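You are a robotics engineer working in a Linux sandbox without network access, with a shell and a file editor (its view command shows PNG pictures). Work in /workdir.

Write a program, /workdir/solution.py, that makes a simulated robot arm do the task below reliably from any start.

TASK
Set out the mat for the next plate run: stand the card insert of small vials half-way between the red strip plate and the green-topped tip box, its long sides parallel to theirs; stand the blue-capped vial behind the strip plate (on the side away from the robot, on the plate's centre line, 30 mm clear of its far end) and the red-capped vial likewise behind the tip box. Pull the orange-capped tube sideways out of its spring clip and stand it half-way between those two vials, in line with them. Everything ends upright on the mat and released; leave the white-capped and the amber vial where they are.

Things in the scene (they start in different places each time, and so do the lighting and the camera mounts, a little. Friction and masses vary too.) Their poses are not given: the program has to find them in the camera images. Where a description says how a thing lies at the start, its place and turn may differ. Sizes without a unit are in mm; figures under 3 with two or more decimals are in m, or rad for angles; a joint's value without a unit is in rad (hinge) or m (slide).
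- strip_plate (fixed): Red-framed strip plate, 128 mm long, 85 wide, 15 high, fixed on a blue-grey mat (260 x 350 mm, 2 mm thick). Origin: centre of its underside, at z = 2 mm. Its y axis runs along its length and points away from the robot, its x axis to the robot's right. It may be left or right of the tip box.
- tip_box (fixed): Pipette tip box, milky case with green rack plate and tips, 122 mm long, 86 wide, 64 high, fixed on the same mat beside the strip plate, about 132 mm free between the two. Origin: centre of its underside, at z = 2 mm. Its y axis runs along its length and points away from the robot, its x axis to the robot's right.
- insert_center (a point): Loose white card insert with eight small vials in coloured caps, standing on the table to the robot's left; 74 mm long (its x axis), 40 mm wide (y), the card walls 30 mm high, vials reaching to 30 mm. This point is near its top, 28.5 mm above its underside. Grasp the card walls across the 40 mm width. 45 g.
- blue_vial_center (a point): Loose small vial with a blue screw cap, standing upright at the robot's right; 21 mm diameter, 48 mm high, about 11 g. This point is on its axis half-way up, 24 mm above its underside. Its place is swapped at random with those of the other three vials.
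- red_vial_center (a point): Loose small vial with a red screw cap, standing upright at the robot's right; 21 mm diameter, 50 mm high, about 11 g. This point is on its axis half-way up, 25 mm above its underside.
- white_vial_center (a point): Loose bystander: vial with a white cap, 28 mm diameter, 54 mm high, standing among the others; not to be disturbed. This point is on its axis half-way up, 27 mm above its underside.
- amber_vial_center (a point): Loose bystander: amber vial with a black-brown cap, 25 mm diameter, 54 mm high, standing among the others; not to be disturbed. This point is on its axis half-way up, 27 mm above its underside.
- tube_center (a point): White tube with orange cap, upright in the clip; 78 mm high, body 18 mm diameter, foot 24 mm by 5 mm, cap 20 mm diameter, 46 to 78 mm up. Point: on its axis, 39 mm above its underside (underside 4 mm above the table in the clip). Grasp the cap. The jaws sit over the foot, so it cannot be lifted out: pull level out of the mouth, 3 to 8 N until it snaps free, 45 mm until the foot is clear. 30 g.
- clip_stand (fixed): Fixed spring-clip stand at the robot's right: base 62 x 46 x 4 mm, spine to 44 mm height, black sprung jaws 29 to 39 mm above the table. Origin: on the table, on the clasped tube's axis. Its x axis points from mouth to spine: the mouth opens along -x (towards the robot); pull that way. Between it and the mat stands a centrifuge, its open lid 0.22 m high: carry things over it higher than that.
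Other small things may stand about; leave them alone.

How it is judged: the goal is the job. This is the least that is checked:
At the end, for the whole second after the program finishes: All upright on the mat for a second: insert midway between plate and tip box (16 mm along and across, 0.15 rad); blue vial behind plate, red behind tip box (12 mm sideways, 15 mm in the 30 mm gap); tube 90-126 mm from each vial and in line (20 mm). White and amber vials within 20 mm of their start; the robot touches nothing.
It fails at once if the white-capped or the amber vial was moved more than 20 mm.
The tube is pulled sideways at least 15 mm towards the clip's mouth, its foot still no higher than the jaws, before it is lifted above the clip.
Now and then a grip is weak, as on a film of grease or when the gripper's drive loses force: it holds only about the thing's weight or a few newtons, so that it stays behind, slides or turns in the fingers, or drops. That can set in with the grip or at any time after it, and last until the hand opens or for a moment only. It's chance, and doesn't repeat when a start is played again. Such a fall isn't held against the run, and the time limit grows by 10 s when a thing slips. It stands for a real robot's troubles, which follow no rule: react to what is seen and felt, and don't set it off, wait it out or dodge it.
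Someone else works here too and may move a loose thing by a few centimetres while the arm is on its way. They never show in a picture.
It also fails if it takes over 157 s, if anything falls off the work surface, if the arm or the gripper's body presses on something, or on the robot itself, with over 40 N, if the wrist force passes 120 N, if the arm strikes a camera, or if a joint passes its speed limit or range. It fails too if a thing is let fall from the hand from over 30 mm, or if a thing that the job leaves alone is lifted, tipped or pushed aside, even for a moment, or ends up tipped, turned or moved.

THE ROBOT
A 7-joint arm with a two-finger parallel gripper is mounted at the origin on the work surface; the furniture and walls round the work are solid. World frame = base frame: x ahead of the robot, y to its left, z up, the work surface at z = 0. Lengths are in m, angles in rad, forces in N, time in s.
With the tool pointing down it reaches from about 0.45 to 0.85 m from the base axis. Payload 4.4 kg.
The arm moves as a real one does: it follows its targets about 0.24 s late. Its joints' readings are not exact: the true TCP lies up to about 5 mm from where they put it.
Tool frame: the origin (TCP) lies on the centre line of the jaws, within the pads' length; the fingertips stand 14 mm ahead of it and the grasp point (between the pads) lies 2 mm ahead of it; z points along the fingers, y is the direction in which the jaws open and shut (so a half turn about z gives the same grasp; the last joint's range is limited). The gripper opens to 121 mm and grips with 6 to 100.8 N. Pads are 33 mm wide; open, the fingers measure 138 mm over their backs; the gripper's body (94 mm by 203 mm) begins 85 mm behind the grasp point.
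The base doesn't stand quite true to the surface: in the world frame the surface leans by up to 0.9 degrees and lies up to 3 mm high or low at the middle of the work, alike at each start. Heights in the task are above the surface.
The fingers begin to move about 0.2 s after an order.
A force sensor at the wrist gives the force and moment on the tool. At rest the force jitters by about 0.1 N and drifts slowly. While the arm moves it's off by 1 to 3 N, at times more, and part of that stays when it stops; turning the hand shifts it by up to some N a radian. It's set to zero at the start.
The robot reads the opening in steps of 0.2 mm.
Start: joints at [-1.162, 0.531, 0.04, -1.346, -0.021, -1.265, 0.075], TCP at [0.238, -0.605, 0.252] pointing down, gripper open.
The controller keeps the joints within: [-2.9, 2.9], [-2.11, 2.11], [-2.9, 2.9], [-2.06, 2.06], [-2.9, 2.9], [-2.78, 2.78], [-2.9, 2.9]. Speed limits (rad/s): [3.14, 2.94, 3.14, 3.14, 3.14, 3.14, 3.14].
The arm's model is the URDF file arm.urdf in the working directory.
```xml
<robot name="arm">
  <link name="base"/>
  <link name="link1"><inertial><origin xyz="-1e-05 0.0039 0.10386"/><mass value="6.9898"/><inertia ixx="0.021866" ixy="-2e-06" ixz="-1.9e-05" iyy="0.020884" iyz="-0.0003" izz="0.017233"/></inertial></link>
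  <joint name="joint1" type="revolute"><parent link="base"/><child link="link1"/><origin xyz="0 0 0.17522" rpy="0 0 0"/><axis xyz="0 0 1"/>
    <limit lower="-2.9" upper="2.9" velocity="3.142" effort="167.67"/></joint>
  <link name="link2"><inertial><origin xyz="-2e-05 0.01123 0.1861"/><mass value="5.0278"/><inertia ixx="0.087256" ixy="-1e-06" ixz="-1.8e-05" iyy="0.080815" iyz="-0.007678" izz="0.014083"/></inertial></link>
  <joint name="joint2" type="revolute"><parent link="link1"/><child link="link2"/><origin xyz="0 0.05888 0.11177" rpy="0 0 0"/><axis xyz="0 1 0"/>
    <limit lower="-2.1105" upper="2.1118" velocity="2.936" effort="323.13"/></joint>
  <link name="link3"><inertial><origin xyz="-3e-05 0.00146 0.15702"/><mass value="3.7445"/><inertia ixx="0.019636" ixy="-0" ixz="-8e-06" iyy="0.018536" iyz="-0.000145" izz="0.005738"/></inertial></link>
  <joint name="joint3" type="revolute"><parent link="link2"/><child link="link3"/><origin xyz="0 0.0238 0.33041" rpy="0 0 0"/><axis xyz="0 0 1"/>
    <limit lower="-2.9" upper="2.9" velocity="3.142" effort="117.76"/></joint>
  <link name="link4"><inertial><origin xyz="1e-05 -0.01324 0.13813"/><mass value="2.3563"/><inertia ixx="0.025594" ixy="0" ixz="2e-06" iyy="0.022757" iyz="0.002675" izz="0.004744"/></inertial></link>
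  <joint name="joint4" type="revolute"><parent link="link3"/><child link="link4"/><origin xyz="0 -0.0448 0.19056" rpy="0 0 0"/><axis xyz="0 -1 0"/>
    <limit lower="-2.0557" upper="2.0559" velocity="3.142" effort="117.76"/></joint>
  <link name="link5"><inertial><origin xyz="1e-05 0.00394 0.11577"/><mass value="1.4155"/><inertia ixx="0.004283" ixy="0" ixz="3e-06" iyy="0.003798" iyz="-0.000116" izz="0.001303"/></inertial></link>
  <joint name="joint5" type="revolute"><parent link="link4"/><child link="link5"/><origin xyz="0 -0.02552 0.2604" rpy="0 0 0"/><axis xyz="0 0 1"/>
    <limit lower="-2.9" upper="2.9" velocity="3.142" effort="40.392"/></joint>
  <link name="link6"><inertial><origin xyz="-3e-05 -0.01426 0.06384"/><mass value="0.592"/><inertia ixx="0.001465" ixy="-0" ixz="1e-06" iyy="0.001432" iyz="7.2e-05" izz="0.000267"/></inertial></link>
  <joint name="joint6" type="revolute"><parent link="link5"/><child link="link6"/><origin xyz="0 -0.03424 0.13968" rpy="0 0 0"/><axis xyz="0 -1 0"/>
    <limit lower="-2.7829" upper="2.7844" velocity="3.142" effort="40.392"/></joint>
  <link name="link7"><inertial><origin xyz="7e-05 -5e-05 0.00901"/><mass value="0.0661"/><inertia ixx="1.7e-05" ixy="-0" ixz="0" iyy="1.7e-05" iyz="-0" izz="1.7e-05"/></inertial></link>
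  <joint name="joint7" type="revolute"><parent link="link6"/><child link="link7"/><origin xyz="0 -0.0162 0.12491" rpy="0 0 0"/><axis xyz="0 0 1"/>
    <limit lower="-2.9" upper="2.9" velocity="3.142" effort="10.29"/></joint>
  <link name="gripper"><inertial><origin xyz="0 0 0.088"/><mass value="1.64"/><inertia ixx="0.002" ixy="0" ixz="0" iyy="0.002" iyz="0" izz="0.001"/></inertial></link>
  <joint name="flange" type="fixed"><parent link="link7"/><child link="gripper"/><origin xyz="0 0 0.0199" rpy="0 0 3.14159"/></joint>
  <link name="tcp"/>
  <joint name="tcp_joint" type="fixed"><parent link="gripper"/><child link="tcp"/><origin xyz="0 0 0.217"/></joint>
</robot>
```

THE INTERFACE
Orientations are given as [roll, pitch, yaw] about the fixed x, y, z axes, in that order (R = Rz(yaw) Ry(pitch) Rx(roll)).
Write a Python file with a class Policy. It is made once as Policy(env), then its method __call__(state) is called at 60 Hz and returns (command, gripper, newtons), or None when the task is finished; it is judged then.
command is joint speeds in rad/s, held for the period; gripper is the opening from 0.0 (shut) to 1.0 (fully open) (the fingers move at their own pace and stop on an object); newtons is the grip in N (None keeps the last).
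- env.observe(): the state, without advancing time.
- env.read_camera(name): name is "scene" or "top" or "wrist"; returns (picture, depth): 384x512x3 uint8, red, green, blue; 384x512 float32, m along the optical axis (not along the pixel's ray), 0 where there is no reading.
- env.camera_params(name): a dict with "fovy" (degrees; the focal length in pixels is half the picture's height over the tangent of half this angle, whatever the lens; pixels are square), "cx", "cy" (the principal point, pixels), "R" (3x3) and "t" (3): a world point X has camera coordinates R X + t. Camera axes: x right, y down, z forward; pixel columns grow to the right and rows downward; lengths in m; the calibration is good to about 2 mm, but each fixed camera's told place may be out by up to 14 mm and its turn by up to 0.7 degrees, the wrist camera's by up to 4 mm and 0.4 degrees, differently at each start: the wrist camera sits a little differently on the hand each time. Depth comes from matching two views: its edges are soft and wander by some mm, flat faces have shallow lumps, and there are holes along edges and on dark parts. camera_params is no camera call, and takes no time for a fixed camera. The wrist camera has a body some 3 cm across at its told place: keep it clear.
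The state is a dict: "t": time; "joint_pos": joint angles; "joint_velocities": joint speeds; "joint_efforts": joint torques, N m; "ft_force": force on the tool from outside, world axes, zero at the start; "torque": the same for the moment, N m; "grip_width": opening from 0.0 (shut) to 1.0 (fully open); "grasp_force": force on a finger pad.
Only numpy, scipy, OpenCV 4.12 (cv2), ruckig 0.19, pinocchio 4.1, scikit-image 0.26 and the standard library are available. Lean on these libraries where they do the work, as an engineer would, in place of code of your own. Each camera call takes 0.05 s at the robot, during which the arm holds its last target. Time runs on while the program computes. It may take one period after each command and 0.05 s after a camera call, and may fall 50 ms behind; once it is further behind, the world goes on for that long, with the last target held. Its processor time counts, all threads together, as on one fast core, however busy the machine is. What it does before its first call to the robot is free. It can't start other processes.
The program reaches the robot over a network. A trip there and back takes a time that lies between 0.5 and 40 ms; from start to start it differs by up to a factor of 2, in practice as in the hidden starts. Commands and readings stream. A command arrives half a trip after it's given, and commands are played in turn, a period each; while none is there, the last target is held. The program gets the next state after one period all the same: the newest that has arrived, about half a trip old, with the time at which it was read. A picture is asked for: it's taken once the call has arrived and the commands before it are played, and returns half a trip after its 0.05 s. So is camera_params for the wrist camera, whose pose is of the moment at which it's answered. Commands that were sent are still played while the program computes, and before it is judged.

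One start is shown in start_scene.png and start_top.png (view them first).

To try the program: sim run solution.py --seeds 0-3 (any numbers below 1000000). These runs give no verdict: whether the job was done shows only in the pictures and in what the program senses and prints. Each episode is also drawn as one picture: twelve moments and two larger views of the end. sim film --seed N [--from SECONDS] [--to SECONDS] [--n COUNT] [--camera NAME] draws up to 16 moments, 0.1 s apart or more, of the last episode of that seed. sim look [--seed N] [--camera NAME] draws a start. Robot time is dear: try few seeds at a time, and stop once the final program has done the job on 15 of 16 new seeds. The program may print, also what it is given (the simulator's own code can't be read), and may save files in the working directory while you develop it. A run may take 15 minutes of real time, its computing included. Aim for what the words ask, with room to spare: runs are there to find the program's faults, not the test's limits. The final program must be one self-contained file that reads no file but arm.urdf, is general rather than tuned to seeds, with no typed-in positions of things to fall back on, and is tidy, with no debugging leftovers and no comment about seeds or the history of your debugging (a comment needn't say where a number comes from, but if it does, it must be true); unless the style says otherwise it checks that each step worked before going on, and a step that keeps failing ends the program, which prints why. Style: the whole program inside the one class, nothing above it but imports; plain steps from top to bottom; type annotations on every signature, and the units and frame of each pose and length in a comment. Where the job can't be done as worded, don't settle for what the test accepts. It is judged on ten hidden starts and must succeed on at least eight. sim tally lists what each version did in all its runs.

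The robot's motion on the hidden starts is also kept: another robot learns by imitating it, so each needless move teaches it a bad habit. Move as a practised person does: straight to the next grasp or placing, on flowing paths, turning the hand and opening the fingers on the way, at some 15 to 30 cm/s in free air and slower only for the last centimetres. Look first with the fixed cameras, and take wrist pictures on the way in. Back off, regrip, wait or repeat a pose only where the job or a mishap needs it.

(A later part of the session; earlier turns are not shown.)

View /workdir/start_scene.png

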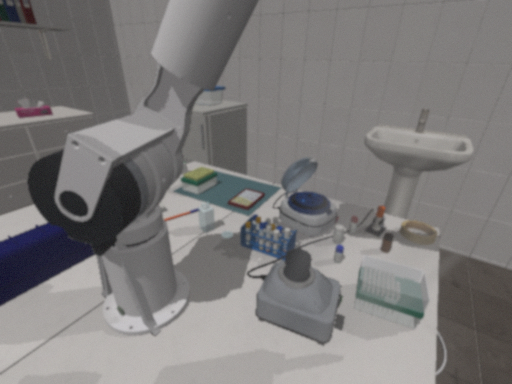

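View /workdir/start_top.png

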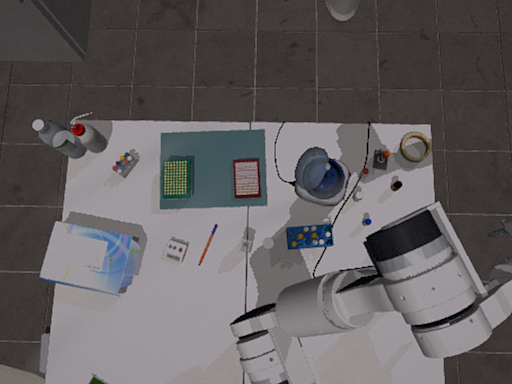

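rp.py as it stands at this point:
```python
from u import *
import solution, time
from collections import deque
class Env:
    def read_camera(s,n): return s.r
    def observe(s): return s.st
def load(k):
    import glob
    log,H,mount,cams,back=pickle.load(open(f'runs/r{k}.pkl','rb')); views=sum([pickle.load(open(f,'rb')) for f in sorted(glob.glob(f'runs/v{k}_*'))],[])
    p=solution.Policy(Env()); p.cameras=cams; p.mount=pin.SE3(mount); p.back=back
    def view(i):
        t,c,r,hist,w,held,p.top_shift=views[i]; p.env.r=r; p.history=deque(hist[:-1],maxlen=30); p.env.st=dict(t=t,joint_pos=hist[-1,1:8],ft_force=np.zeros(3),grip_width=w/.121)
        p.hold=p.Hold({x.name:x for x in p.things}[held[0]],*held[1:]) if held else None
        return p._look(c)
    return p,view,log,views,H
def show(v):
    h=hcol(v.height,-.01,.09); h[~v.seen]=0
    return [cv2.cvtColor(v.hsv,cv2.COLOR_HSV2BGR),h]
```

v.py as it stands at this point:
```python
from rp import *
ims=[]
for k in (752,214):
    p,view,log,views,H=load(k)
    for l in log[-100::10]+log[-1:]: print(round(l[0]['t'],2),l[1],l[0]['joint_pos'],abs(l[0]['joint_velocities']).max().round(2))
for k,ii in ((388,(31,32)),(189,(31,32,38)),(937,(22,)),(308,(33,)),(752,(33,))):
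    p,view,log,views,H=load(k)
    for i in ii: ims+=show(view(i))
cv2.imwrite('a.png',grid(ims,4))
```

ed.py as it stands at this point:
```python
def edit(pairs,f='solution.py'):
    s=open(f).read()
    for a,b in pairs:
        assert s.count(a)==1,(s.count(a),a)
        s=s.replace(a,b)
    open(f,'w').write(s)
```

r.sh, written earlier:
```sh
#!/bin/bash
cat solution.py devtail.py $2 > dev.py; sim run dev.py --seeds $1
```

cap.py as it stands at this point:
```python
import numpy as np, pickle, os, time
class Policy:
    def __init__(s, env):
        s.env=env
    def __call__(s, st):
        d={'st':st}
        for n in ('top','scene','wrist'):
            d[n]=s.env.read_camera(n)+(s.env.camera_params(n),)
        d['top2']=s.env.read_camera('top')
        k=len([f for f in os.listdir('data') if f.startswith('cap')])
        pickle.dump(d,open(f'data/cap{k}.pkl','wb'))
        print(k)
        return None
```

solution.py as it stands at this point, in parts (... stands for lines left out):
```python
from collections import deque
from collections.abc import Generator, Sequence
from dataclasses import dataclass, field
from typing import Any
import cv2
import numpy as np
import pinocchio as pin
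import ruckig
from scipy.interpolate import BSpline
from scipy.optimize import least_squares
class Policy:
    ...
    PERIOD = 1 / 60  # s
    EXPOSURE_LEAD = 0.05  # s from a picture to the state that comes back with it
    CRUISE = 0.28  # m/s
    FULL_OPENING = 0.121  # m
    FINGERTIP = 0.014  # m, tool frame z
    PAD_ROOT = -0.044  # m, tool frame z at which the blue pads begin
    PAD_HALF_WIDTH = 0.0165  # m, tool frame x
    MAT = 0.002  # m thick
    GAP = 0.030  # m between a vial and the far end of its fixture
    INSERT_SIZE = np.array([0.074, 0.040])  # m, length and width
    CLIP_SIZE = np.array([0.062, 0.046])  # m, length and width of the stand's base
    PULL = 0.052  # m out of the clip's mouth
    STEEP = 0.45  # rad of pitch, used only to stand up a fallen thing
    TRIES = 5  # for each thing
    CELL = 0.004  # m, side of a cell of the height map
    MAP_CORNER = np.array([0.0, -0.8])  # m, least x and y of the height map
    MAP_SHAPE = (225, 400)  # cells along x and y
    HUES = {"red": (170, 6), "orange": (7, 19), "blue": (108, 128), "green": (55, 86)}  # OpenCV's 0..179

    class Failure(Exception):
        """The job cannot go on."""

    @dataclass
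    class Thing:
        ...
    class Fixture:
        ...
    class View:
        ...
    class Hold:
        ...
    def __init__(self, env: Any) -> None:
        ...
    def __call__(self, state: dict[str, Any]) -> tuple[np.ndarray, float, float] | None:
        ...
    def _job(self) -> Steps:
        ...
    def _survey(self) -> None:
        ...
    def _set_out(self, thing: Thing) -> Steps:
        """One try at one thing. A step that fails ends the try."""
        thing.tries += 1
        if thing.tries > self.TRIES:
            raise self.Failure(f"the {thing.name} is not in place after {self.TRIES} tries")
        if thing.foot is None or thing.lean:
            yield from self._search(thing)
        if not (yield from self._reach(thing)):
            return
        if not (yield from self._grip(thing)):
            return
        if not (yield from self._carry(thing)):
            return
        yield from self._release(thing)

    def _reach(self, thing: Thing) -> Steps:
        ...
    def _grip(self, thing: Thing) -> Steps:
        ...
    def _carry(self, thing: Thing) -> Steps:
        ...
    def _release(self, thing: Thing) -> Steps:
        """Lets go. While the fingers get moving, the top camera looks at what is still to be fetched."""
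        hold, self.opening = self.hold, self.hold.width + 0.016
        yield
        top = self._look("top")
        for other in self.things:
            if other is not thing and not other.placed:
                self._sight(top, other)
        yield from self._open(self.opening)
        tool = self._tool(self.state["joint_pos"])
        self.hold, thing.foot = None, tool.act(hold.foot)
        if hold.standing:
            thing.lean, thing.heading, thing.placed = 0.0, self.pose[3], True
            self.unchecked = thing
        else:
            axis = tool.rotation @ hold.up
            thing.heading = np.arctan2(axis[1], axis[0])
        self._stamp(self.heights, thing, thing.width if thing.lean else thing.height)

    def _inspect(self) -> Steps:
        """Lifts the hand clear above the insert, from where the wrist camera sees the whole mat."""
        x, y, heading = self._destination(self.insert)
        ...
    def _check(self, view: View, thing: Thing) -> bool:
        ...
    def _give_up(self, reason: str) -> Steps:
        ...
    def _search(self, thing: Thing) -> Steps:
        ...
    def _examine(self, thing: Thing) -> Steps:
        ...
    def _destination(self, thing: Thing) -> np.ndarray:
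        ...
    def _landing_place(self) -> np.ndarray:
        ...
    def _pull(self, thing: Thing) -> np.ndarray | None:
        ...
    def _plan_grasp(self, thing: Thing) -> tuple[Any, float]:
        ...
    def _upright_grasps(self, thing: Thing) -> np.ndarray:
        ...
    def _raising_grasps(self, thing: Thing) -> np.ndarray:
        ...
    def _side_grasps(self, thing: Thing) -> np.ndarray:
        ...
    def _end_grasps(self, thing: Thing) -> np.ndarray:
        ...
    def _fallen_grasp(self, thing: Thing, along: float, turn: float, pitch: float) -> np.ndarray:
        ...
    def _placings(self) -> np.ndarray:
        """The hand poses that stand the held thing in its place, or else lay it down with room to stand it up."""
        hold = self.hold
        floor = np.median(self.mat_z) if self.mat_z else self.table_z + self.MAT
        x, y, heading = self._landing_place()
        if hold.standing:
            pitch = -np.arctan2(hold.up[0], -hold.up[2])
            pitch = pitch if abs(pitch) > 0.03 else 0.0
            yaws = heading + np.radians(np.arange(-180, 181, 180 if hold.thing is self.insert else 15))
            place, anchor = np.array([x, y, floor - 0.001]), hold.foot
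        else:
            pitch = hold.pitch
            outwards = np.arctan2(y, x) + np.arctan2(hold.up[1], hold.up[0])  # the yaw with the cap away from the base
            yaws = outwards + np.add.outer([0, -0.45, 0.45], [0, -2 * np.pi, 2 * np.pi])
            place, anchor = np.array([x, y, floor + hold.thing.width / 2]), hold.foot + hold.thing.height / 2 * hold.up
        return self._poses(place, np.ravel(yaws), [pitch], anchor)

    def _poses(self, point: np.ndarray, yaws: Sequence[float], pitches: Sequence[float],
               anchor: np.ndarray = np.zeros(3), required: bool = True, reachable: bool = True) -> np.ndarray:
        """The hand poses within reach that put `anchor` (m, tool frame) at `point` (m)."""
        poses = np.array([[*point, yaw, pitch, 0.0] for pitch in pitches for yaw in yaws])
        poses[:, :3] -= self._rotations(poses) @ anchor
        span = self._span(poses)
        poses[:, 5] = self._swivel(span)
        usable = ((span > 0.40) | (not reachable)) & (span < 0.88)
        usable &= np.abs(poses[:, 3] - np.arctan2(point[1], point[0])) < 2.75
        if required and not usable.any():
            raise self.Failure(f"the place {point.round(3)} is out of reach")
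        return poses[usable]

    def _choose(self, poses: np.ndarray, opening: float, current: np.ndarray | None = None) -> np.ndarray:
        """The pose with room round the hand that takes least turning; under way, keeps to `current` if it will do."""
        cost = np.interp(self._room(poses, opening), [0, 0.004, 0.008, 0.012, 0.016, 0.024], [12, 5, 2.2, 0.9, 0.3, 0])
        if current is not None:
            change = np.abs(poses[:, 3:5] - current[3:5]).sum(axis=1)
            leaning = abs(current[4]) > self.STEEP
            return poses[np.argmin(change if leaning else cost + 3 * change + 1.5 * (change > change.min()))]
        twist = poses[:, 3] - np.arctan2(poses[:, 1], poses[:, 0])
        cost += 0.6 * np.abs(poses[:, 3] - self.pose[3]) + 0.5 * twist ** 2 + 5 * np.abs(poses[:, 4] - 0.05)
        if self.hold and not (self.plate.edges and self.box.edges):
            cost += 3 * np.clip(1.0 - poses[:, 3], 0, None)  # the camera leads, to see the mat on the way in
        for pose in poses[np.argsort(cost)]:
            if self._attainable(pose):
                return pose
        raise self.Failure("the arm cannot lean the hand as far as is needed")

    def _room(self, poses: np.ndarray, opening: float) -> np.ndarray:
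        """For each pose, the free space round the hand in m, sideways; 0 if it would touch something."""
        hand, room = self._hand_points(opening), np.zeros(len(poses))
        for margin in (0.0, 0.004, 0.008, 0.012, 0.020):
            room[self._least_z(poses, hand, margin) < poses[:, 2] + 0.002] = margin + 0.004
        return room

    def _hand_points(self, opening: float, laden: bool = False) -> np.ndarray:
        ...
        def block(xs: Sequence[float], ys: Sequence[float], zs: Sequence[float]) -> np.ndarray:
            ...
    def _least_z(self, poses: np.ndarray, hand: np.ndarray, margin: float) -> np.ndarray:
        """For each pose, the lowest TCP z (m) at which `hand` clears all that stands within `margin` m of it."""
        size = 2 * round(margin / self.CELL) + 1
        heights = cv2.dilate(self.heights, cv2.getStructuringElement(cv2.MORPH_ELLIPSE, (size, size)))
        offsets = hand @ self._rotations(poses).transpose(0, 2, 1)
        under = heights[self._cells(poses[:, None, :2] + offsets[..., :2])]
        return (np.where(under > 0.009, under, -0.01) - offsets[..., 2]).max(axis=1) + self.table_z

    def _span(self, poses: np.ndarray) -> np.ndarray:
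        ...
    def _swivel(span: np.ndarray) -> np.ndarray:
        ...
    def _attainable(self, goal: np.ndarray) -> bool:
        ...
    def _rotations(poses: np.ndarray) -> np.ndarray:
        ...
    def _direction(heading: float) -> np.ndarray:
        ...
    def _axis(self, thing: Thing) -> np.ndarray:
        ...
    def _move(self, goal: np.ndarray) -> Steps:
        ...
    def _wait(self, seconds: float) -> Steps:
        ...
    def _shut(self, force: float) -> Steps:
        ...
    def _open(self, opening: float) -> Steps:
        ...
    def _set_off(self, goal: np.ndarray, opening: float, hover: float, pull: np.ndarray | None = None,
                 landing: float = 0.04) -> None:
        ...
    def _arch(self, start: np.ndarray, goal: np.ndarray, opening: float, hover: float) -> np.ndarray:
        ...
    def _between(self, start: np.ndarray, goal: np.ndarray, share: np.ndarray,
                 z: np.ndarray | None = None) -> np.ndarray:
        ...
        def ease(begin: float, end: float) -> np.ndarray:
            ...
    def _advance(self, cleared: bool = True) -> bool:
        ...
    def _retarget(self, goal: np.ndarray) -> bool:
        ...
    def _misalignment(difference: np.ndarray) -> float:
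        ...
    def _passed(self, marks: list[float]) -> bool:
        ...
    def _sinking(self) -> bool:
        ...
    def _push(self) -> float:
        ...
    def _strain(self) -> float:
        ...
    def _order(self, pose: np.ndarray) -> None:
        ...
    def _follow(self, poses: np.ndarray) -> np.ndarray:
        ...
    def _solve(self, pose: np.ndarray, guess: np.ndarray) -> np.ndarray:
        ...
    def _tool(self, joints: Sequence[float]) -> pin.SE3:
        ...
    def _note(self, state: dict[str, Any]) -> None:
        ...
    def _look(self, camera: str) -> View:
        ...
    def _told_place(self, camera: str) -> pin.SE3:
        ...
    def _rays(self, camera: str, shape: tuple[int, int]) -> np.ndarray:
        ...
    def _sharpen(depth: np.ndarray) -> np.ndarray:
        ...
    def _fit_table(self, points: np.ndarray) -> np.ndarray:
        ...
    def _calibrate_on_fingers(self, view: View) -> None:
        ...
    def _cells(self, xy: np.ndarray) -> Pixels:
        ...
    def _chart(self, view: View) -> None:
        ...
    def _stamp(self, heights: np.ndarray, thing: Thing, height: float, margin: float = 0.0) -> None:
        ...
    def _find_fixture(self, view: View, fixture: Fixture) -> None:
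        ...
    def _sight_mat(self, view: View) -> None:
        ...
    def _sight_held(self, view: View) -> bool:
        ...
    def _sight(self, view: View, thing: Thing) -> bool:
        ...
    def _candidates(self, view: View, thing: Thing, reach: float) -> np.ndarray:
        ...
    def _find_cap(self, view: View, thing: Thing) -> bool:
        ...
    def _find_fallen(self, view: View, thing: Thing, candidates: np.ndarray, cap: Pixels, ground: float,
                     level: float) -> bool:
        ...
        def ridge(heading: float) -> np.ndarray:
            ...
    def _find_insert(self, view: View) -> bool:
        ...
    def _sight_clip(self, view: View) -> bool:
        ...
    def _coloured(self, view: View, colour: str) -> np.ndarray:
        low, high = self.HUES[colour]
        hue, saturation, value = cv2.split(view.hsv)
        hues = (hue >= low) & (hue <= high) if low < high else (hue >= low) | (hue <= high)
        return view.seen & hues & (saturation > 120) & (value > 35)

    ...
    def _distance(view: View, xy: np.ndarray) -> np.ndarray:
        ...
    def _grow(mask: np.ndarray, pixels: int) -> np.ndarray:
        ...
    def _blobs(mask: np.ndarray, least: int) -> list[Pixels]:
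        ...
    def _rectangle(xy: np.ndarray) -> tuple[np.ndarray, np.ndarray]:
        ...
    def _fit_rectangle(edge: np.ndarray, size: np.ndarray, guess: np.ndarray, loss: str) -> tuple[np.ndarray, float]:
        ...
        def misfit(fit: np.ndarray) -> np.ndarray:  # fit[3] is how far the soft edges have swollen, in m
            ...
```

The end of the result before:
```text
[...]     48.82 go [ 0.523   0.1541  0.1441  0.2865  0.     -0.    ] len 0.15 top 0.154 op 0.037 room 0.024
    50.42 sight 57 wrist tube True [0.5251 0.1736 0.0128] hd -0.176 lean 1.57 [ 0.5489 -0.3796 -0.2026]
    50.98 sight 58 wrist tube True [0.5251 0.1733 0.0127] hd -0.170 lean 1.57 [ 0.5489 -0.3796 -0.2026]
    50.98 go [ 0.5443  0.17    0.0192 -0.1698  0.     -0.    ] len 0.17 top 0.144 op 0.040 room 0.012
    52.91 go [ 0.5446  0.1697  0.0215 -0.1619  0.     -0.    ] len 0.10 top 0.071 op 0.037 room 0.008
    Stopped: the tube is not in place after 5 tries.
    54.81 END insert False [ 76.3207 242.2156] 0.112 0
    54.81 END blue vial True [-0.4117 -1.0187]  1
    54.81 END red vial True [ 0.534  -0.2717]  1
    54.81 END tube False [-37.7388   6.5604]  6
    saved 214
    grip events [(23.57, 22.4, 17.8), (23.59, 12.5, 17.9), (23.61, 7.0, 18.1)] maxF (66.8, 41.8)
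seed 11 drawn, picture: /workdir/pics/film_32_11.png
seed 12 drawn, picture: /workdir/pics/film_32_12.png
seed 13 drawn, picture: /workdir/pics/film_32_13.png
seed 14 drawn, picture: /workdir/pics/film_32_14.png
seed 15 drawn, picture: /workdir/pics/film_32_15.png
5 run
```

```bash
cd /workdir; cat > v.py <<'E'
from rp import *
ims=[]
p,view,log,views,H=load(214)
for l in log:
    if 39.5<l[0]['t']<42.1 and int(l[0]['t']*60)%5==0: print(round(l[0]['t'],2),l[1],fk(l[0]['joint_pos'])[:3,3],l[0]['ft_force'].round(0),round(l[0]['grip_width']*121,1))
for i in (35,44,47): ims+=show(view(i))
p2,view2,*_=load(752)
for i in (31,32,35): ims+=show(view2(i))
cv2.imwrite('a.png',grid(ims,4))
cv2.imwrite('b.png',cv2.resize(hcol(H,0,.12)[::-1,::-1][30:130,90:230],None,fx=8,fy=8,interpolation=0))
E
python3 v.py
```

View /workdir/a.png

View /workdir/b.png

```text
39.67 [ 0.5438  0.1697  0.0193 -0.1657  0.      0.    ] [0.5448 0.1693 0.0319] [-1. -1. -0.] 39.9
39.68 [ 0.5438  0.1697  0.0192 -0.1657  0.      0.    ] [0.5448 0.1694 0.0307] [-1. -1.  0.] 39.9
39.75 [ 0.5438  0.1697  0.0192 -0.1657  0.      0.    ] [0.5447 0.1695 0.027 ] [-1.  1.  0.] 39.9
39.92 [ 0.5438  0.1697  0.0192 -0.1657  0.      0.    ] [0.5447 0.1698 0.0221] [-1. -0.  1.] 39.9
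39.93 [ 0.5438  0.1697  0.0192 -0.1657  0.      0.    ] [0.5447 0.1698 0.0219] [-1. -0.  0.] 39.9
40.0 [ 0.5438  0.1697  0.0192 -0.1657  0.      0.    ] [0.5447 0.1699 0.0212] [-0.  0.  0.] 38.9
40.17 [ 0.5438  0.1697  0.0192 -0.1657  0.      0.    ] [0.5447 0.1699 0.0205] [-1. -0.  3.] 21.3
40.18 [ 0.5438  0.1697  0.0192 -0.1657  0.      0.    ] [0.5447 0.1699 0.0204] [-1. -0.  3.] 21.3
40.25 [ 0.5438  0.1697  0.0192 -0.1657  0.      0.    ] [0.5447 0.1699 0.0203] [-1. -0.  4.] 21.1
40.42 [ 0.5438  0.1697  0.0212 -0.1657  0.      0.    ] [0.5446 0.1698 0.0199] [-0. -0.  1.] 23.2
40.43 [ 0.5438  0.1697  0.0219 -0.1657  0.      0.    ] [0.5446 0.1698 0.0199] [-0. -0.  1.] 23.2
40.5 [ 0.5438  0.1697  0.0265 -0.1657  0.      0.    ] [0.5446 0.1698 0.0199] [-0. -1.  1.] 23.2
40.67 [ 0.5438  0.1697  0.0411 -0.1657  0.      0.    ] [0.5431 0.1693 0.0236] [-1.  0. -1.] 23.2
40.76 [ 0.5438  0.1697  0.0548 -0.1657  0.      0.    ] [0.5436 0.1695 0.0292] [-1.  0. -0.] 22.9
40.84 [ 0.5439  0.1697  0.0691 -0.1656  0.      0.    ] [0.544  0.1696 0.0362] [-1.  1.  1.] 18.2
40.92 [ 0.5446  0.1697  0.06   -0.1621  0.      0.    ] [0.5441 0.1696 0.0457] [1. 0. 0.] 18.1
41.09 [ 0.5446  0.1697  0.0483 -0.1621  0.      0.    ] [0.5463 0.1705 0.0592] [-0. -0.  1.] 18.1
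41.17 [ 0.5446  0.1697  0.0409 -0.1621  0.      0.    ] [0.5459 0.1703 0.058 ] [-1. -0.  0.] 18.1
41.26 [ 0.5446  0.1697  0.0352 -0.1621  0.      0.    ] [0.546  0.1704 0.0538] [1. 0. 0.] 18.1
41.34 [ 0.5446  0.1697  0.0308 -0.1621  0.      0.    ] [0.5455 0.1702 0.0476] [0. 1. 0.] 18.1
41.42 [ 0.5446  0.1697  0.0275 -0.1621  0.      0.    ] [0.545  0.17   0.0414] [-0. -1.  0.] 18.1
41.51 [ 0.5446  0.1697  0.0249 -0.1621  0.      0.    ] [0.5448 0.1699 0.0363] [-0.  1. -0.] 18.1
41.59 [ 0.5446  0.1697  0.0231 -0.1621  0.      0.    ] [0.5449 0.1699 0.0321] [-1.  0.  1.] 18.1
41.75 [ 0.5446  0.1697  0.0228 -0.1621  0.      0.    ] [0.5449 0.17   0.0297] [-13.   1.  55.] 18.2
41.92 [ 0.5446  0.1697  0.0228 -0.1621  0.      0.    ] [0.5471 0.1708 0.0268] [ 0. -0.  0.] 26.1
41.93 [ 0.5446  0.1697  0.0228 -0.1621  0.      0.    ] [0.5468 0.1707 0.0261] [-0. -0.  1.] 28.4
42.0 [ 0.5446  0.1697  0.0228 -0.1621  0.      0.    ] [0.5453 0.1702 0.0241] [-1. -0.  0.] 34.9
```

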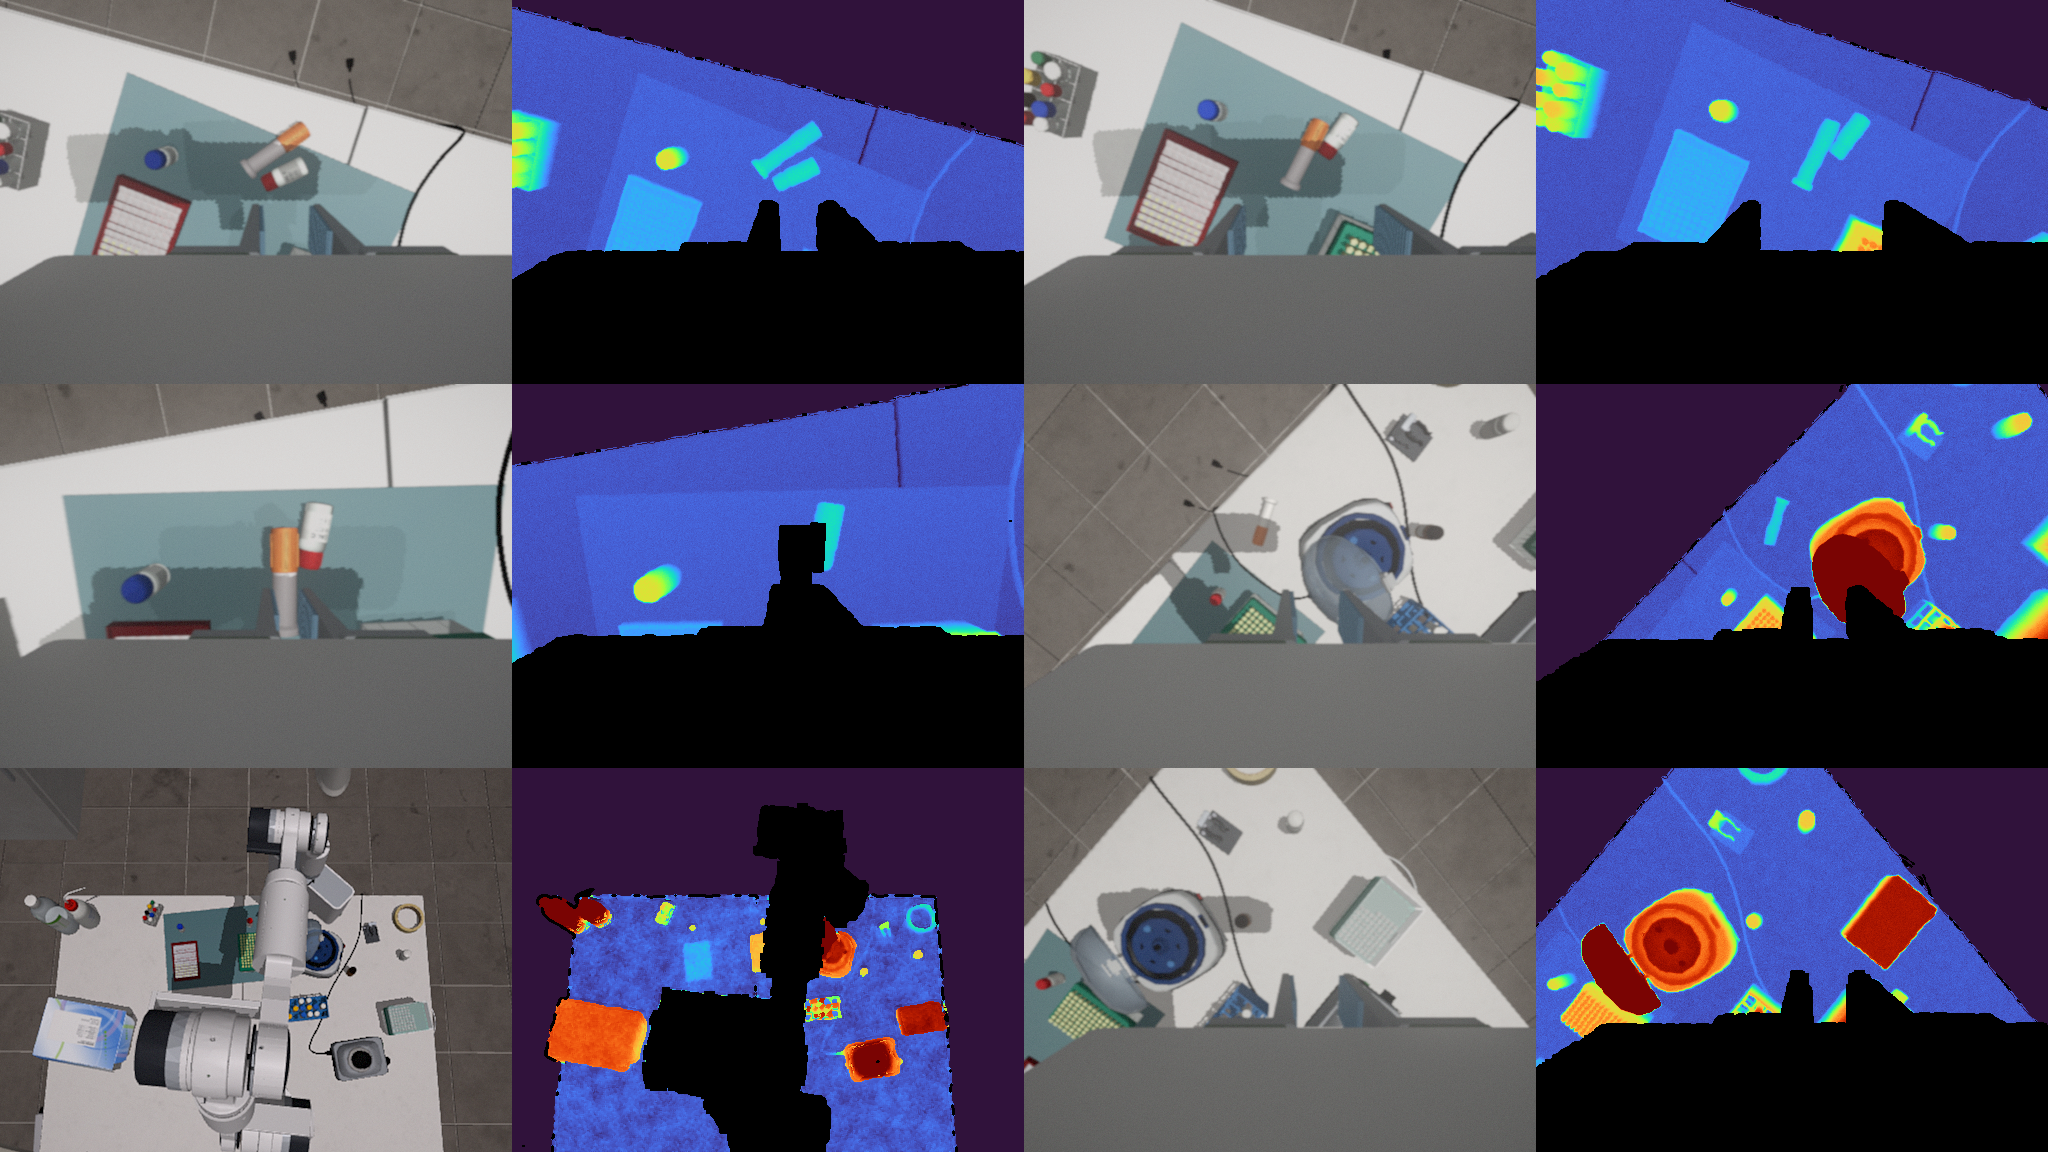

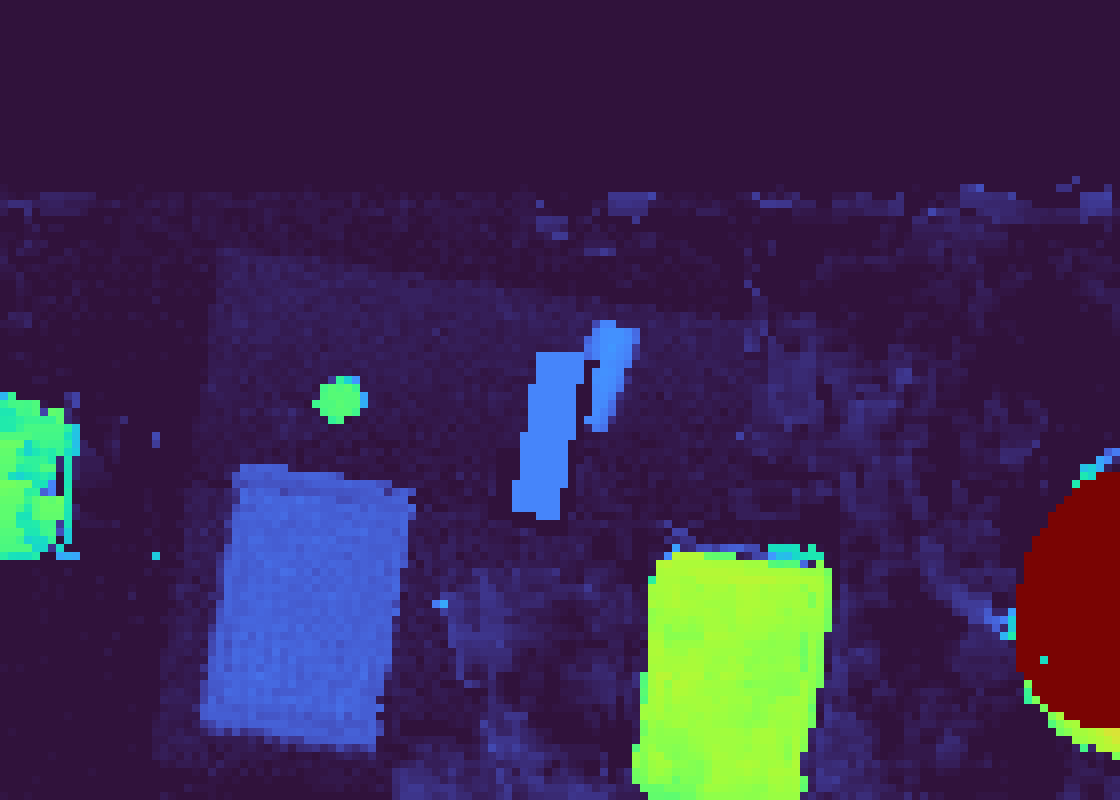

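```bash
cd /workdir; cat > v.py <<'E'
from rp import *
p,view,log,views,H=load(752)
v=view(31); p.tube.backdrop=p.back['tube']
print(v.hsv[140:160:2,230:246:3].reshape(10,-1)); 
c=p._candidates(v,p.tube,.12); m=c&p._coloured(v,'orange'); print([(len(b[0]),b[0].mean(),b[1].mean(),v.height[b].max()) for b in p._blobs(m,3)])
print(p._find_cap(v,p.tube))
# colour statistics of caps in all stored wrist/top views
import glob
S={}
for f in glob.glob('runs/r*.pkl'):
    p,view,log,views,H=load(f[6:-4])
    for i in range(1,len(views),3):
        v=view(i)
        for th in (p.blue,p.red,p.tube):
            th.foot=None
            if p._find_cap(v,th):
                k=(p._distance(v,th.foot[:2])<.005)&(v.height>th.height-.006)&v.seen
                if k.sum(): S.setdefault((th.name,v.close),[]).append(np.median((v.hsv[k]+np.array([20,0,0]))%[180,256,256],0)-[20,0,0])
for k,a in sorted(S.items()): print(k,len(a),np.min(a,0),np.median(a,0),np.max(a,0))
E
python3 v.py
```

```text
[[ 15  11 145  11  20 142  17  12 149  24   8 153  24   9 146  18   9 140]
 [ 20  10 147  12  69 136  10  61 146  14  22 149  20  11 138  15  10 146]
 [ 10  16 140  10 102 135  10 107 140  11 103 141  10  67 134  17  12 143]
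 [ 13  26 140   9 108 135  11 110 139  10 102 140   9  86 134  26  14 143]
 [ 10  50 139  11 112 137  11 111 140  10 106 137  10  78 134  24   9 146]
 [ 11  74 134  10 106 137  10 105 143   9 104 135  11  47 135  18   9 149]
 [ 11  84 133  10 110 134  10 107 138  11 106 132  11  29 140  24   9 147]
 [  9 100 135  10 115 140  11 108 137  10 103 134  17  16 142  15  10 149]
 [ 11 108 134  10 110 139   9 110 137  10  86 133  20  11 145  12   9 147]
 [ 10 108 135   9 111 138  10 104 135  11  71 136  18   9 147  15  11 145]]
[]
False
Traceback (most recent call last):
  File "/workdir/v.py", line 13, in <module>
    v=view(i)
  File "/workdir/rp.py", line 13, in view
    p.hold=p.Hold({x.name:x for x in p.things}[held[0]],*held[1:]) if held else None
           ~~~~~~^^^^^^^^^^^^^^^^^^^^^^^^^^^^^^^^^^^^^^^^^^^^^^^^^
TypeError: Policy.Hold.__init__() missing 1 required positional argument: 'standing'
```

```bash
cd /workdir; rm runs/?53[56]* runs/?388*; sed -i 's/^print(v.hsv.*//' v.py; sed -i 's/saturation > 120/saturation > 80/' solution.py; python3 v.py
```

```text
[(183, np.float64(151.36065573770492), np.float64(235.3224043715847), np.float32(0.021230385))]
True
('blue vial', False) 4 [114.  193.5 128. ] [115.   213.   149.75] [116. 255. 170.]
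('blue vial', True) 5 [114. 120.  98.] [115.  188.5 170. ] [116.  199.5 181. ]
('red vial', False) 4 [ -0.5 209.   82. ] [ -0.25 255.   147.25] [  0. 255. 180.]
('red vial', True) 8 [ -1. 112. 104.] [ -0.5 162.5 148. ] [  0. 198. 199.]
('tube', False) 7 [ 12.  200.5 173.5] [ 17.  245.5 187. ] [ 17.  255.  208.5]
('tube', True) 21 [ 11. 106. 117.] [ 13. 145. 210.] [ 20. 174. 226.]
```

```bash
cd /workdir; python3 - <<'E'
from ed import edit
edit([
("saturation > 80","saturation > 75"),('"orange": (7, 19), "blue": (108, 128)','"orange": (6, 22), "blue": (110, 128)'),
("""            yield from self._search(thing)
""","""            yield from self._search(thing)
            view = self._look("wrist")
            if not all([self._check(view, other) for other in self.things if other.placed]):
                return  # in falling it has knocked another thing, which comes first
"""),
("""        heights = cv2.dilate(self.heights, cv2""","""        around = np.array([[1, 1, 1], [1, 0, 1], [1, 1, 1]], np.uint8)
        heights = np.minimum(self.heights, cv2.dilate(self.heights, around))  # a lone high cell is noise
        heights = cv2.dilate(heights, cv2"""),
("hand, room = self._hand_points(opening), np.zeros(len(poses))","hand = self._hand_points(opening, laden=self.hold is not None and not self.hold.standing)\n        room = np.zeros(len(poses))"),
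])
s=open('solution.py').read()
a=s.index("        if hold.standing:\n            pitch = -np"); b=s.index("    def _poses")
s=s[:a]+'''        if hold.standing:
            pitch = -np.arctan2(hold.up[0], -hold.up[2])
            yaws = heading + np.radians(np.arange(-180, 181, 180 if hold.thing is self.insert else 15))
            return self._poses(np.array([x, y, floor - 0.001]), yaws, [pitch if abs(pitch) > 0.03 else 0.0], hold.foot)
        outwards = np.arctan2(y, x) + np.arctan2(hold.up[1], hold.up[0])  # the yaw with the cap away from the base
        yaws = outwards + np.add.outer([0, -0.45, 0.45], [0, -2 * np.pi, 2 * np.pi]).ravel()
        place, aside = np.array([x, y, floor + hold.thing.width / 2 + 0.004]), self._direction(heading + np.pi / 2)
        centre = hold.foot + hold.thing.height / 2 * hold.up
        return np.vstack([self._poses(place + offset * aside, yaws, [hold.pitch], centre) for offset in (0, 0.04, -0.04)])

'''+s[b:]
open('solution.py','w').write(s)
edit([("            change = np.abs(poses[:, 3:5] - current[3:5]).sum(axis=1)\n","            change = np.abs(poses[:, 3:5] - current[3:5]).sum(axis=1) + np.hypot(*(poses - current).T[:2])\n")])
E
cat > v.py <<'E'
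from rp import *
import glob
for k in range(8):
    d=pickle.load(open(f'data/cap{k}.pkl','rb'))
    class E:
        def read_camera(s,n): return d[n][:2]
        def camera_params(s,n): return d[n][2]
        def observe(s): return d['st']
    p=solution.Policy(E()); p._note(d['st']); p._survey(); sc=p._look('scene')
    print(k,p.plate.pose,p.box.pose,[None if t.foot is None else t.foot[:2] for t in p.things],p.mount.translation)
    for t in p.things: t.foot=None
    print('      scene',[t.foot[:2] if p._sight(sc,t) else None for t in p.things])
E
python3 v.py; sed -i "s/^NAMES=.*/NAMES=['insert','insert','red vial']/" drop.py; ./r.sh 20-25 drop.py
```

```text
0 [ 0.4522  0.051  -0.1467] [ 0.4833  0.2641 -0.1854] [array([0.5053, 0.4739]), None, array([ 0.4831, -0.315 ]), array([ 0.5604, -0.3676])] [ 0.0727 -0.0246 -0.1966]
      scene [None, array([ 0.3185, -0.3164]), array([ 0.4685, -0.3259]), array([ 0.5479, -0.3785])]
1 [0.458  0.0781 0.1289] [0.4245 0.2923 0.1183] [array([0.5017, 0.4095]), None, array([ 0.3846, -0.3836]), array([ 0.5492, -0.3281])] [ 0.0719 -0.0208 -0.1965]
      scene [None, array([ 0.3231, -0.3035]), None, array([ 0.5595, -0.3486])]
2 [ 0.4414  0.0537 -0.1545] [ 0.4665  0.267  -0.1822] [array([0.56  , 0.4144]), array([ 0.4758, -0.2821]), None, array([ 0.5721, -0.3591])] [ 0.0733 -0.0241 -0.197 ]
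      scene [None, array([ 0.4569, -0.2797]), None, array([ 0.5543, -0.357 ])]
3 [0.4421 0.044  0.0004] [0.4289 0.2621 0.002 ] [array([0.4937, 0.3716]), array([ 0.4001, -0.3115]), None, array([ 0.5389, -0.3432])] [ 0.0703 -0.0236 -0.1961]
      scene [None, array([ 0.3942, -0.2971]), None, array([ 0.5366, -0.3288])]
4 [ 0.4213  0.1289 -0.1534] [ 0.4465  0.3416 -0.16  ] [array([0.525 , 0.4451]), array([ 0.4275, -0.3041]), array([ 0.34  , -0.2355]), array([ 0.5336, -0.2928])] [ 0.0693 -0.0236 -0.1998]
      scene [None, array([ 0.4268, -0.3054]), array([ 0.34  , -0.2388]), array([ 0.5367, -0.2917])]
5 [ 0.4791  0.3176 -0.0826] [ 0.4597  0.1025 -0.1134] [array([0.5362, 0.4328]), None, array([ 0.4847, -0.3566]), array([ 0.5467, -0.3114])] [ 0.0677 -0.0245 -0.1991]
      scene [None, array([ 0.3355, -0.3453]), array([ 0.492 , -0.3552]), array([ 0.5561, -0.309 ])]
6 [ 0.4875  0.3083 -0.0483] [ 0.4747  0.0867 -0.0059] [array([0.5666, 0.4082]), array([ 0.4754, -0.3925]), array([ 0.4798, -0.3154]), array([ 0.5845, -0.2925])] [ 0.0707 -0.0248 -0.1945]
      scene [array([0.5762, 0.4192]), array([ 0.4768, -0.3824]), array([ 0.4807, -0.305 ]), array([ 0.5857, -0.2801])]
7 [ 0.4573  0.0672 -0.0535] [ 0.4663  0.2838 -0.0882] [array([0.5094, 0.4473]), None, array([ 0.4666, -0.3419]), array([ 0.546 , -0.3703])] [ 0.0706 -0.0225 -0.1958]
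      scene [None, None, array([ 0.4457, -0.3431]), array([ 0.5284, -0.374 ])]
seed 20: ran (1.46 s)
  peaks (forces smoothed over 0.04 s; joint_speed as a share of its limit): {'wrist_N': 0.02, 'joint_speed': 0.0}
  printed:
    Stopped: the strip plate is nowhere to be seen.
    saved 675
    grip events [] maxF (0.0, 0.0)
seed 21: ran (14.0 s, 0.05 s of it while the program computed)
  peaks (forces smoothed over 0.04 s; joint_speed as a share of its limit): {'wrist_N': 3.19, 'joint_speed': 0.44}
  printed:
    4.89 FORCED DROP red vial [ 0.432  -0.2336  0.2727 -0.5551  0.      0.    ]
    5.36 give up at [ 0.4789 -0.1292  0.2934  0.2991  0.      0.    ] 0.395
    The red vial has slipped from the fingers or is stuck.
    6.36 sight 7 wrist red vial False None hd 0.000 lean 0.00 
    6.42 sight 8 top red vial False None hd 0.000 lean 0.00 
    6.44 go [ 0.452  -0.0854  0.34   -0.1866  0.     -0.    ] len 0.17 top 0.350 op 0.036 room 0.024
    7.93 sight 9 wrist red vial False None hd 0.000 lean 0.00 
    8.00 sight 10 top red vial False None hd 0.000 lean 0.00 
    8.02 go [ 0.3249 -0.3257  0.34   -0.7866  0.     -0.    ] len 0.30 top 0.387 op 0.036 room 0.024
    9.98 sight 11 wrist red vial True [ 0.3965 -0.1684  0.0217] hd 1.352 lean 1.57 
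    9.98 go [ 0.3595 -0.1288  0.2017 -0.3439  0.     -0.4641] len 0.27 top 0.340 op 0.036 room 0.024
    11.99 sight 12 wrist red vial True [ 0.3891 -0.1527  0.0103] hd 1.216 lean 1.57 
    12.54 sight 13 wrist red vial True [ 0.3891 -0.1529  0.01  ] hd 1.228 lean 1.57 
    Stopped: the red vial lies where the hand cannot get at it.
    12.59 END insert False [ 38.431  265.7685] -0.124 0
    12.59 END blue vial False [-125.2535 -595.7832]  0
    12.59 END red vial False [-175.7855 -215.2284]  2
    12.59 END tube False [ -13.3913 -523.897 ]  0
    saved 631
    grip events [(5.11, 1.3, 20.8), (5.12, 0.0, 21.4), (5.14, 0.0, 21.9)] maxF (5.0, 5.4)
seed 22: ran (16.73 s, 0.06 s of it while the program computed)
  peaks (forces smoothed over 0.04 s; joint_speed as a share of its limit): {'wrist_N': 2.99, 'joint_speed': 0.45}
  printed:
    4.96 FORCED DROP red vial [ 0.488  -0.2181  0.2992  0.1453  0.      0.    ]
    5.42 give up at [ 0.5105 -0.1243  0.2967  0.9572  0.      0.    ] 0.349
    The red vial has slipped from the fingers or is stuck.
    6.44 sight 7 wrist red vial True [ 0.6209 -0.1213  0.0106] hd 2.197 lean 1.57 
    6.44 go [ 0.5619 -0.0937  0.241  -0.1652  0.     -0.    ] len 0.31 top 0.287 op 0.036 room 0.024
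    8.58 sight 8 wrist red vial False [ 0.6209 -0.1213  0.0106] hd 2.197 lean 1.57 
    8.64 sight 9 top red vial False None hd 2.197 lean 1.57 
    8.66 go [ 0.4537 -0.076   0.34   -0.1659  0.     -0.    ] len 0.18 top 0.359 op 0.036 room 0.024
    10.20 sight 10 wrist red vial False None hd 2.197 lean 1.57 
    10.28 sight 11 top red vial False None hd 2.197 lean 1.57 
    10.30 go [ 0.3315 -0.3189  0.34   -0.7659  0.     -0.    ] len 0.30 top 0.387 op 0.036 room 0.024
    12.28 sight 12 wrist red vial False None hd 2.197 lean 1.57 
    12.36 sight 13 top red vial False None hd 2.197 lean 1.57 
    12.38 go [ 0.4173  0.1935  0.34    0.4341  0.     -0.    ] len 0.54 top 0.387 op 0.036 room 0.024
    15.22 sight 14 wrist red vial False None hd 2.197 lean 1.57 
    15.30 sight 15 top red vial False None hd 2.197 lean 1.57 
    Stopped: the red vial is nowhere to be seen.
    15.32 END insert False [ 62.7056 213.441 ] -0.092 0
    15.32 END blue vial False [-180.0628 -532.5294]  0
    15.32 END tube False [  20.1788 -498.4505]  0
    saved 298
    grip events [(3.33, 11.1, 20.3), (3.34, 6.2, 20.5), (5.19, 0.0, 21.6)] maxF (3.9, 1.3)
seed 23: ran (45.63 s, 0.09 s of it while the program computed)
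  peaks (forces smoothed over 0.04 s; joint_speed as a share of its limit): {'wrist_N': 9.96, 'joint_speed': 0.45}; upsets: ['insert was moved 27 mm at 14.0 s']
  printed:
    4.62 FORCED DROP red vial [ 0.4999 -0.3185  0.2938 -0.7803  0.      0.    ]
    5.08 give up at [ 0.5134 -0.199   0.303  -0.284   0.      0.    ] 0.588
    The red vial has slipped from the fingers or is stuck.
    6.08 sight 7 wrist red vial True [ 0.5846 -0.2709  0.0098] hd -0.057 lean 1.57 
    6.08 go [ 0.5685 -0.254   0.1427 -0.4201  0.     -0.    ] len 0.20 top 0.298 op 0.036 room 0.024
    7.82 sight 8 wrist red vial True [ 0.5861 -0.2708  0.01  ] hd -0.057 lean 1.57 
    8.37 sight 9 wrist red vial True [ 0.586  -0.271   0.0101] hd -0.047 lean 1.57 
    8.42 go [ 0.6159 -0.2724  0.0228 -0.0472  0.5708 -0.    ] len 0.31 top 0.160 op 0.041 room 0.024
    10.85 go [ 0.5627  0.246   0.0316  1.426  -1.002  -0.    ] len 0.90 top 0.258 op 0.036 room 0.012
    15.53 sight 16 top insert True [0.575  0.4242 0.0034] hd -0.275 lean 0.00 
    15.71 go [ 0.4533 -0.3269  0.0305  0.      0.     -0.    ] len 0.96 top 0.282 op 0.041 room 0.024
    20.77 go [ 0.5399  0.0498  0.0285 -0.1424  0.     -0.    ] len 0.77 top 0.300 op 0.036 room 0.024
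    25.19 go [ 0.5356 -0.3735  0.0628 -1.5708  0.     -0.    ] len 0.72 top 0.267 op 0.040 room 0.024
    29.44 go [ 0.5529  0.159   0.0633 -0.3989  0.     -0.    ] len 0.92 top 0.331 op 0.034 room 0.024
    34.91 go [ 0.5755  0.4266  0.0248 -0.2352  0.     -0.    ] len 0.47 top 0.195 op 0.060 room 0.012
    38.88 go [ 0.4504  0.1741  0.0316 -0.1372 -0.2011 -0.8536] len 0.50 top 0.186 op 0.057 room 0.024
    42.33 go [ 0.4498  0.174   0.1516 -0.138   0.     -0.    ] len 0.27 top 0.153 op 0.057 room 0.024
    The mat is set out.
    44.18 END insert True [ 2.2137 -1.6736] -0.042 1
    44.18 END blue vial True [-0.8178 -0.5507]  1
    44.18 END red vial True [-0.1095 -2.7748]  2
    44.18 END tube True [-0.8386  1.2137]  1
    saved 185
    grip events [(4.84, 1.1, 20.7), (4.86, 0.0, 21.4), (4.88, 0.0, 21.9)] maxF (11.0, 29.7)
seed 24: ran (48.78 s, 0.08 s of it while the program computed)
  peaks (forces smoothed over 0.04 s; joint_speed as a share of its limit): {'wrist_N': 8.21, 'joint_speed': 0.45}; upsets: ['insert was moved 35 mm at 16.1 s']
  printed:
    1.99 sight 2 wrist blue vial True [ 0.4616 -0.3315 -0.0016] hd 0.000 lean 0.00 
    8.38 sight 12 top insert True [0.4917 0.4396 0.0017] hd -0.354 lean 0.00 
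    8.38 sight 12 top red vial True [ 0.3809 -0.2731  0.0023] hd 0.000 lean 0.00 
    8.38 sight 12 top tube True [ 0.5672 -0.3735  0.0023] hd 0.000 lean 0.00 [ 0.5672 -0.3735  0.    ]
    27.69 sight 36 top insert True [0.4619 0.4254 0.0027] hd -0.315 lean 0.00 
    32.09 give up at [ 0.47    0.4142  0.093  -0.3634  0.     -0.003 ] 0.403
    The insert has slipped from the fingers or is stuck.
    33.09 sight 43 wrist insert True [0.4719 0.4263 0.0025] hd -0.367 lean 0.00 
    35.61 give up at [ 0.4695  0.415   0.0893 -0.3743  0.     -0.0021] 0.406
    The insert has slipped from the fingers or is stuck.
    36.61 sight 49 wrist insert True [0.4703 0.4249 0.0024] hd -0.377 lean 0.00 
    39.66 FORCED DROP insert [ 0.464   0.3538  0.1509 -0.3013  0.     -0.0743]
    39.99 held True [-0.0004  0.      0.0229] [-0.0004  0.      0.049 ]
    40.11 give up at [ 0.456   0.2511  0.1761 -0.0713  0.     -0.2721] 0.206
    The insert has slipped from the fingers or is stuck.
    41.18 sight 57 wrist insert False None hd -0.386 lean 0.00 
    41.25 sight 58 top insert False None hd -0.386 lean 0.00 
    41.27 go [ 0.4164  0.1954  0.34    0.4388  0.     -0.    ] len 0.17 top 0.342 op 0.057 room 0.024
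    42.75 sight 59 wrist insert False None hd -0.386 lean 0.00 
    42.83 sight 60 top insert False None hd -0.386 lean 0.00 
    42.84 go [ 0.454  -0.0739  0.34   -0.1612  0.     -0.    ] len 0.30 top 0.387 op 0.057 room 0.024
    44.81 sight 61 wrist insert False None hd -0.386 lean 0.00 
    44.88 sight 62 top insert False None hd -0.386 lean 0.00 
    44.89 go [ 0.3518  0.2963  0.34    0.7     0.     -0.    ] len 0.41 top 0.387 op 0.057 room 0.024
    47.27 sight 63 wrist insert False None hd -0.386 lean 0.00 
    47.33 sight 64 top insert False None hd -0.386 lean 0.00 
    Stopped: the insert is nowhere to be seen.
    47.35 END blue vial True [-0.0571  0.1754]  1
    47.35 END red vial True [0.1813 1.355 ]  1
    47.35 END tube True [-0.4882 -0.1734]  1
    saved 378
    grip events [(31.68, 16.8, 40.8), (31.69, 9.5, 41.0), (31.71, 5.3, 41.0)] maxF (9.5, 22.7)
seed 25: ran (48.02 s, 0.12 s of it while the program computed)
  peaks (forces smoothed over 0.04 s; joint_speed as a share of its limit): {'wrist_N': 10.26, 'joint_speed': 0.44}
  printed:
    14.85 give up at [ 0.3356 -0.3225  0.1184  0.2618  0.     -0.3801] 0.794
    The red vial has slipped from the fingers or is stuck.
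    15.85 sight 23 wrist red vial True [ 0.3315 -0.3285 -0.0036] hd 0.000 lean 0.00 
    38.29 FORCED DROP insert [ 0.4415  0.1466  0.119  -0.0278  0.     -0.4837]
    38.73 held False [-0.0008  0.      0.0233] [-0.0008  0.      0.0233]
    38.73 give up at [ 0.4378  0.1382  0.0589 -0.0278  0.     -0.4836] 0.035
    The insert has slipped from the fingers or is stuck.
    39.73 sight 58 wrist insert False None hd 0.441 lean 0.00 
    39.80 sight 59 top insert False None hd 0.441 lean 0.00 
    39.82 go [ 0.4387  0.1384  0.34    0.3057  0.     -0.    ] len 0.30 top 0.341 op 0.057 room 0.024
    41.77 sight 60 wrist insert False None hd 0.441 lean 0.00 
    41.84 sight 61 top insert False None hd 0.441 lean 0.00 
    41.86 go [ 0.4402 -0.1334  0.34   -0.2943  0.     -0.    ] len 0.30 top 0.387 op 0.057 room 0.024
    43.83 sight 62 wrist insert False None hd 0.441 lean 0.00 
    43.89 sight 63 top insert False None hd 0.441 lean 0.00 
    43.91 go [ 0.3518  0.2963  0.34    0.7     0.     -0.    ] len 0.46 top 0.387 op 0.057 room 0.024
    46.47 sight 64 wrist insert False None hd 0.441 lean 0.00 
    46.53 sight 65 top insert False None hd 0.441 lean 0.00 
    Stopped: the insert is nowhere to be seen.
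    46.55 END blue vial True [-1.8459  0.8223]  1
    46.55 END red vial True [0.8614 1.2757]  2
    46.55 END tube True [1.9541 2.1309]  1
    saved 91
    grip events [(14.32, 14.9, 20.2), (14.33, 8.3, 20.3), (14.35, 4.6, 20.5)] maxF (11.8, 27.8)
seed 21 drawn, picture: /workdir/pics/film_38_21.png
seed 22 drawn, picture: /workdir/pics/film_38_22.png
seed 23 drawn, picture: /workdir/pics/film_38_23.png
seed 24 drawn, picture: /workdir/pics/film_38_24.png
seed 25 drawn, picture: /workdir/pics/film_38_25.png
6 run
```

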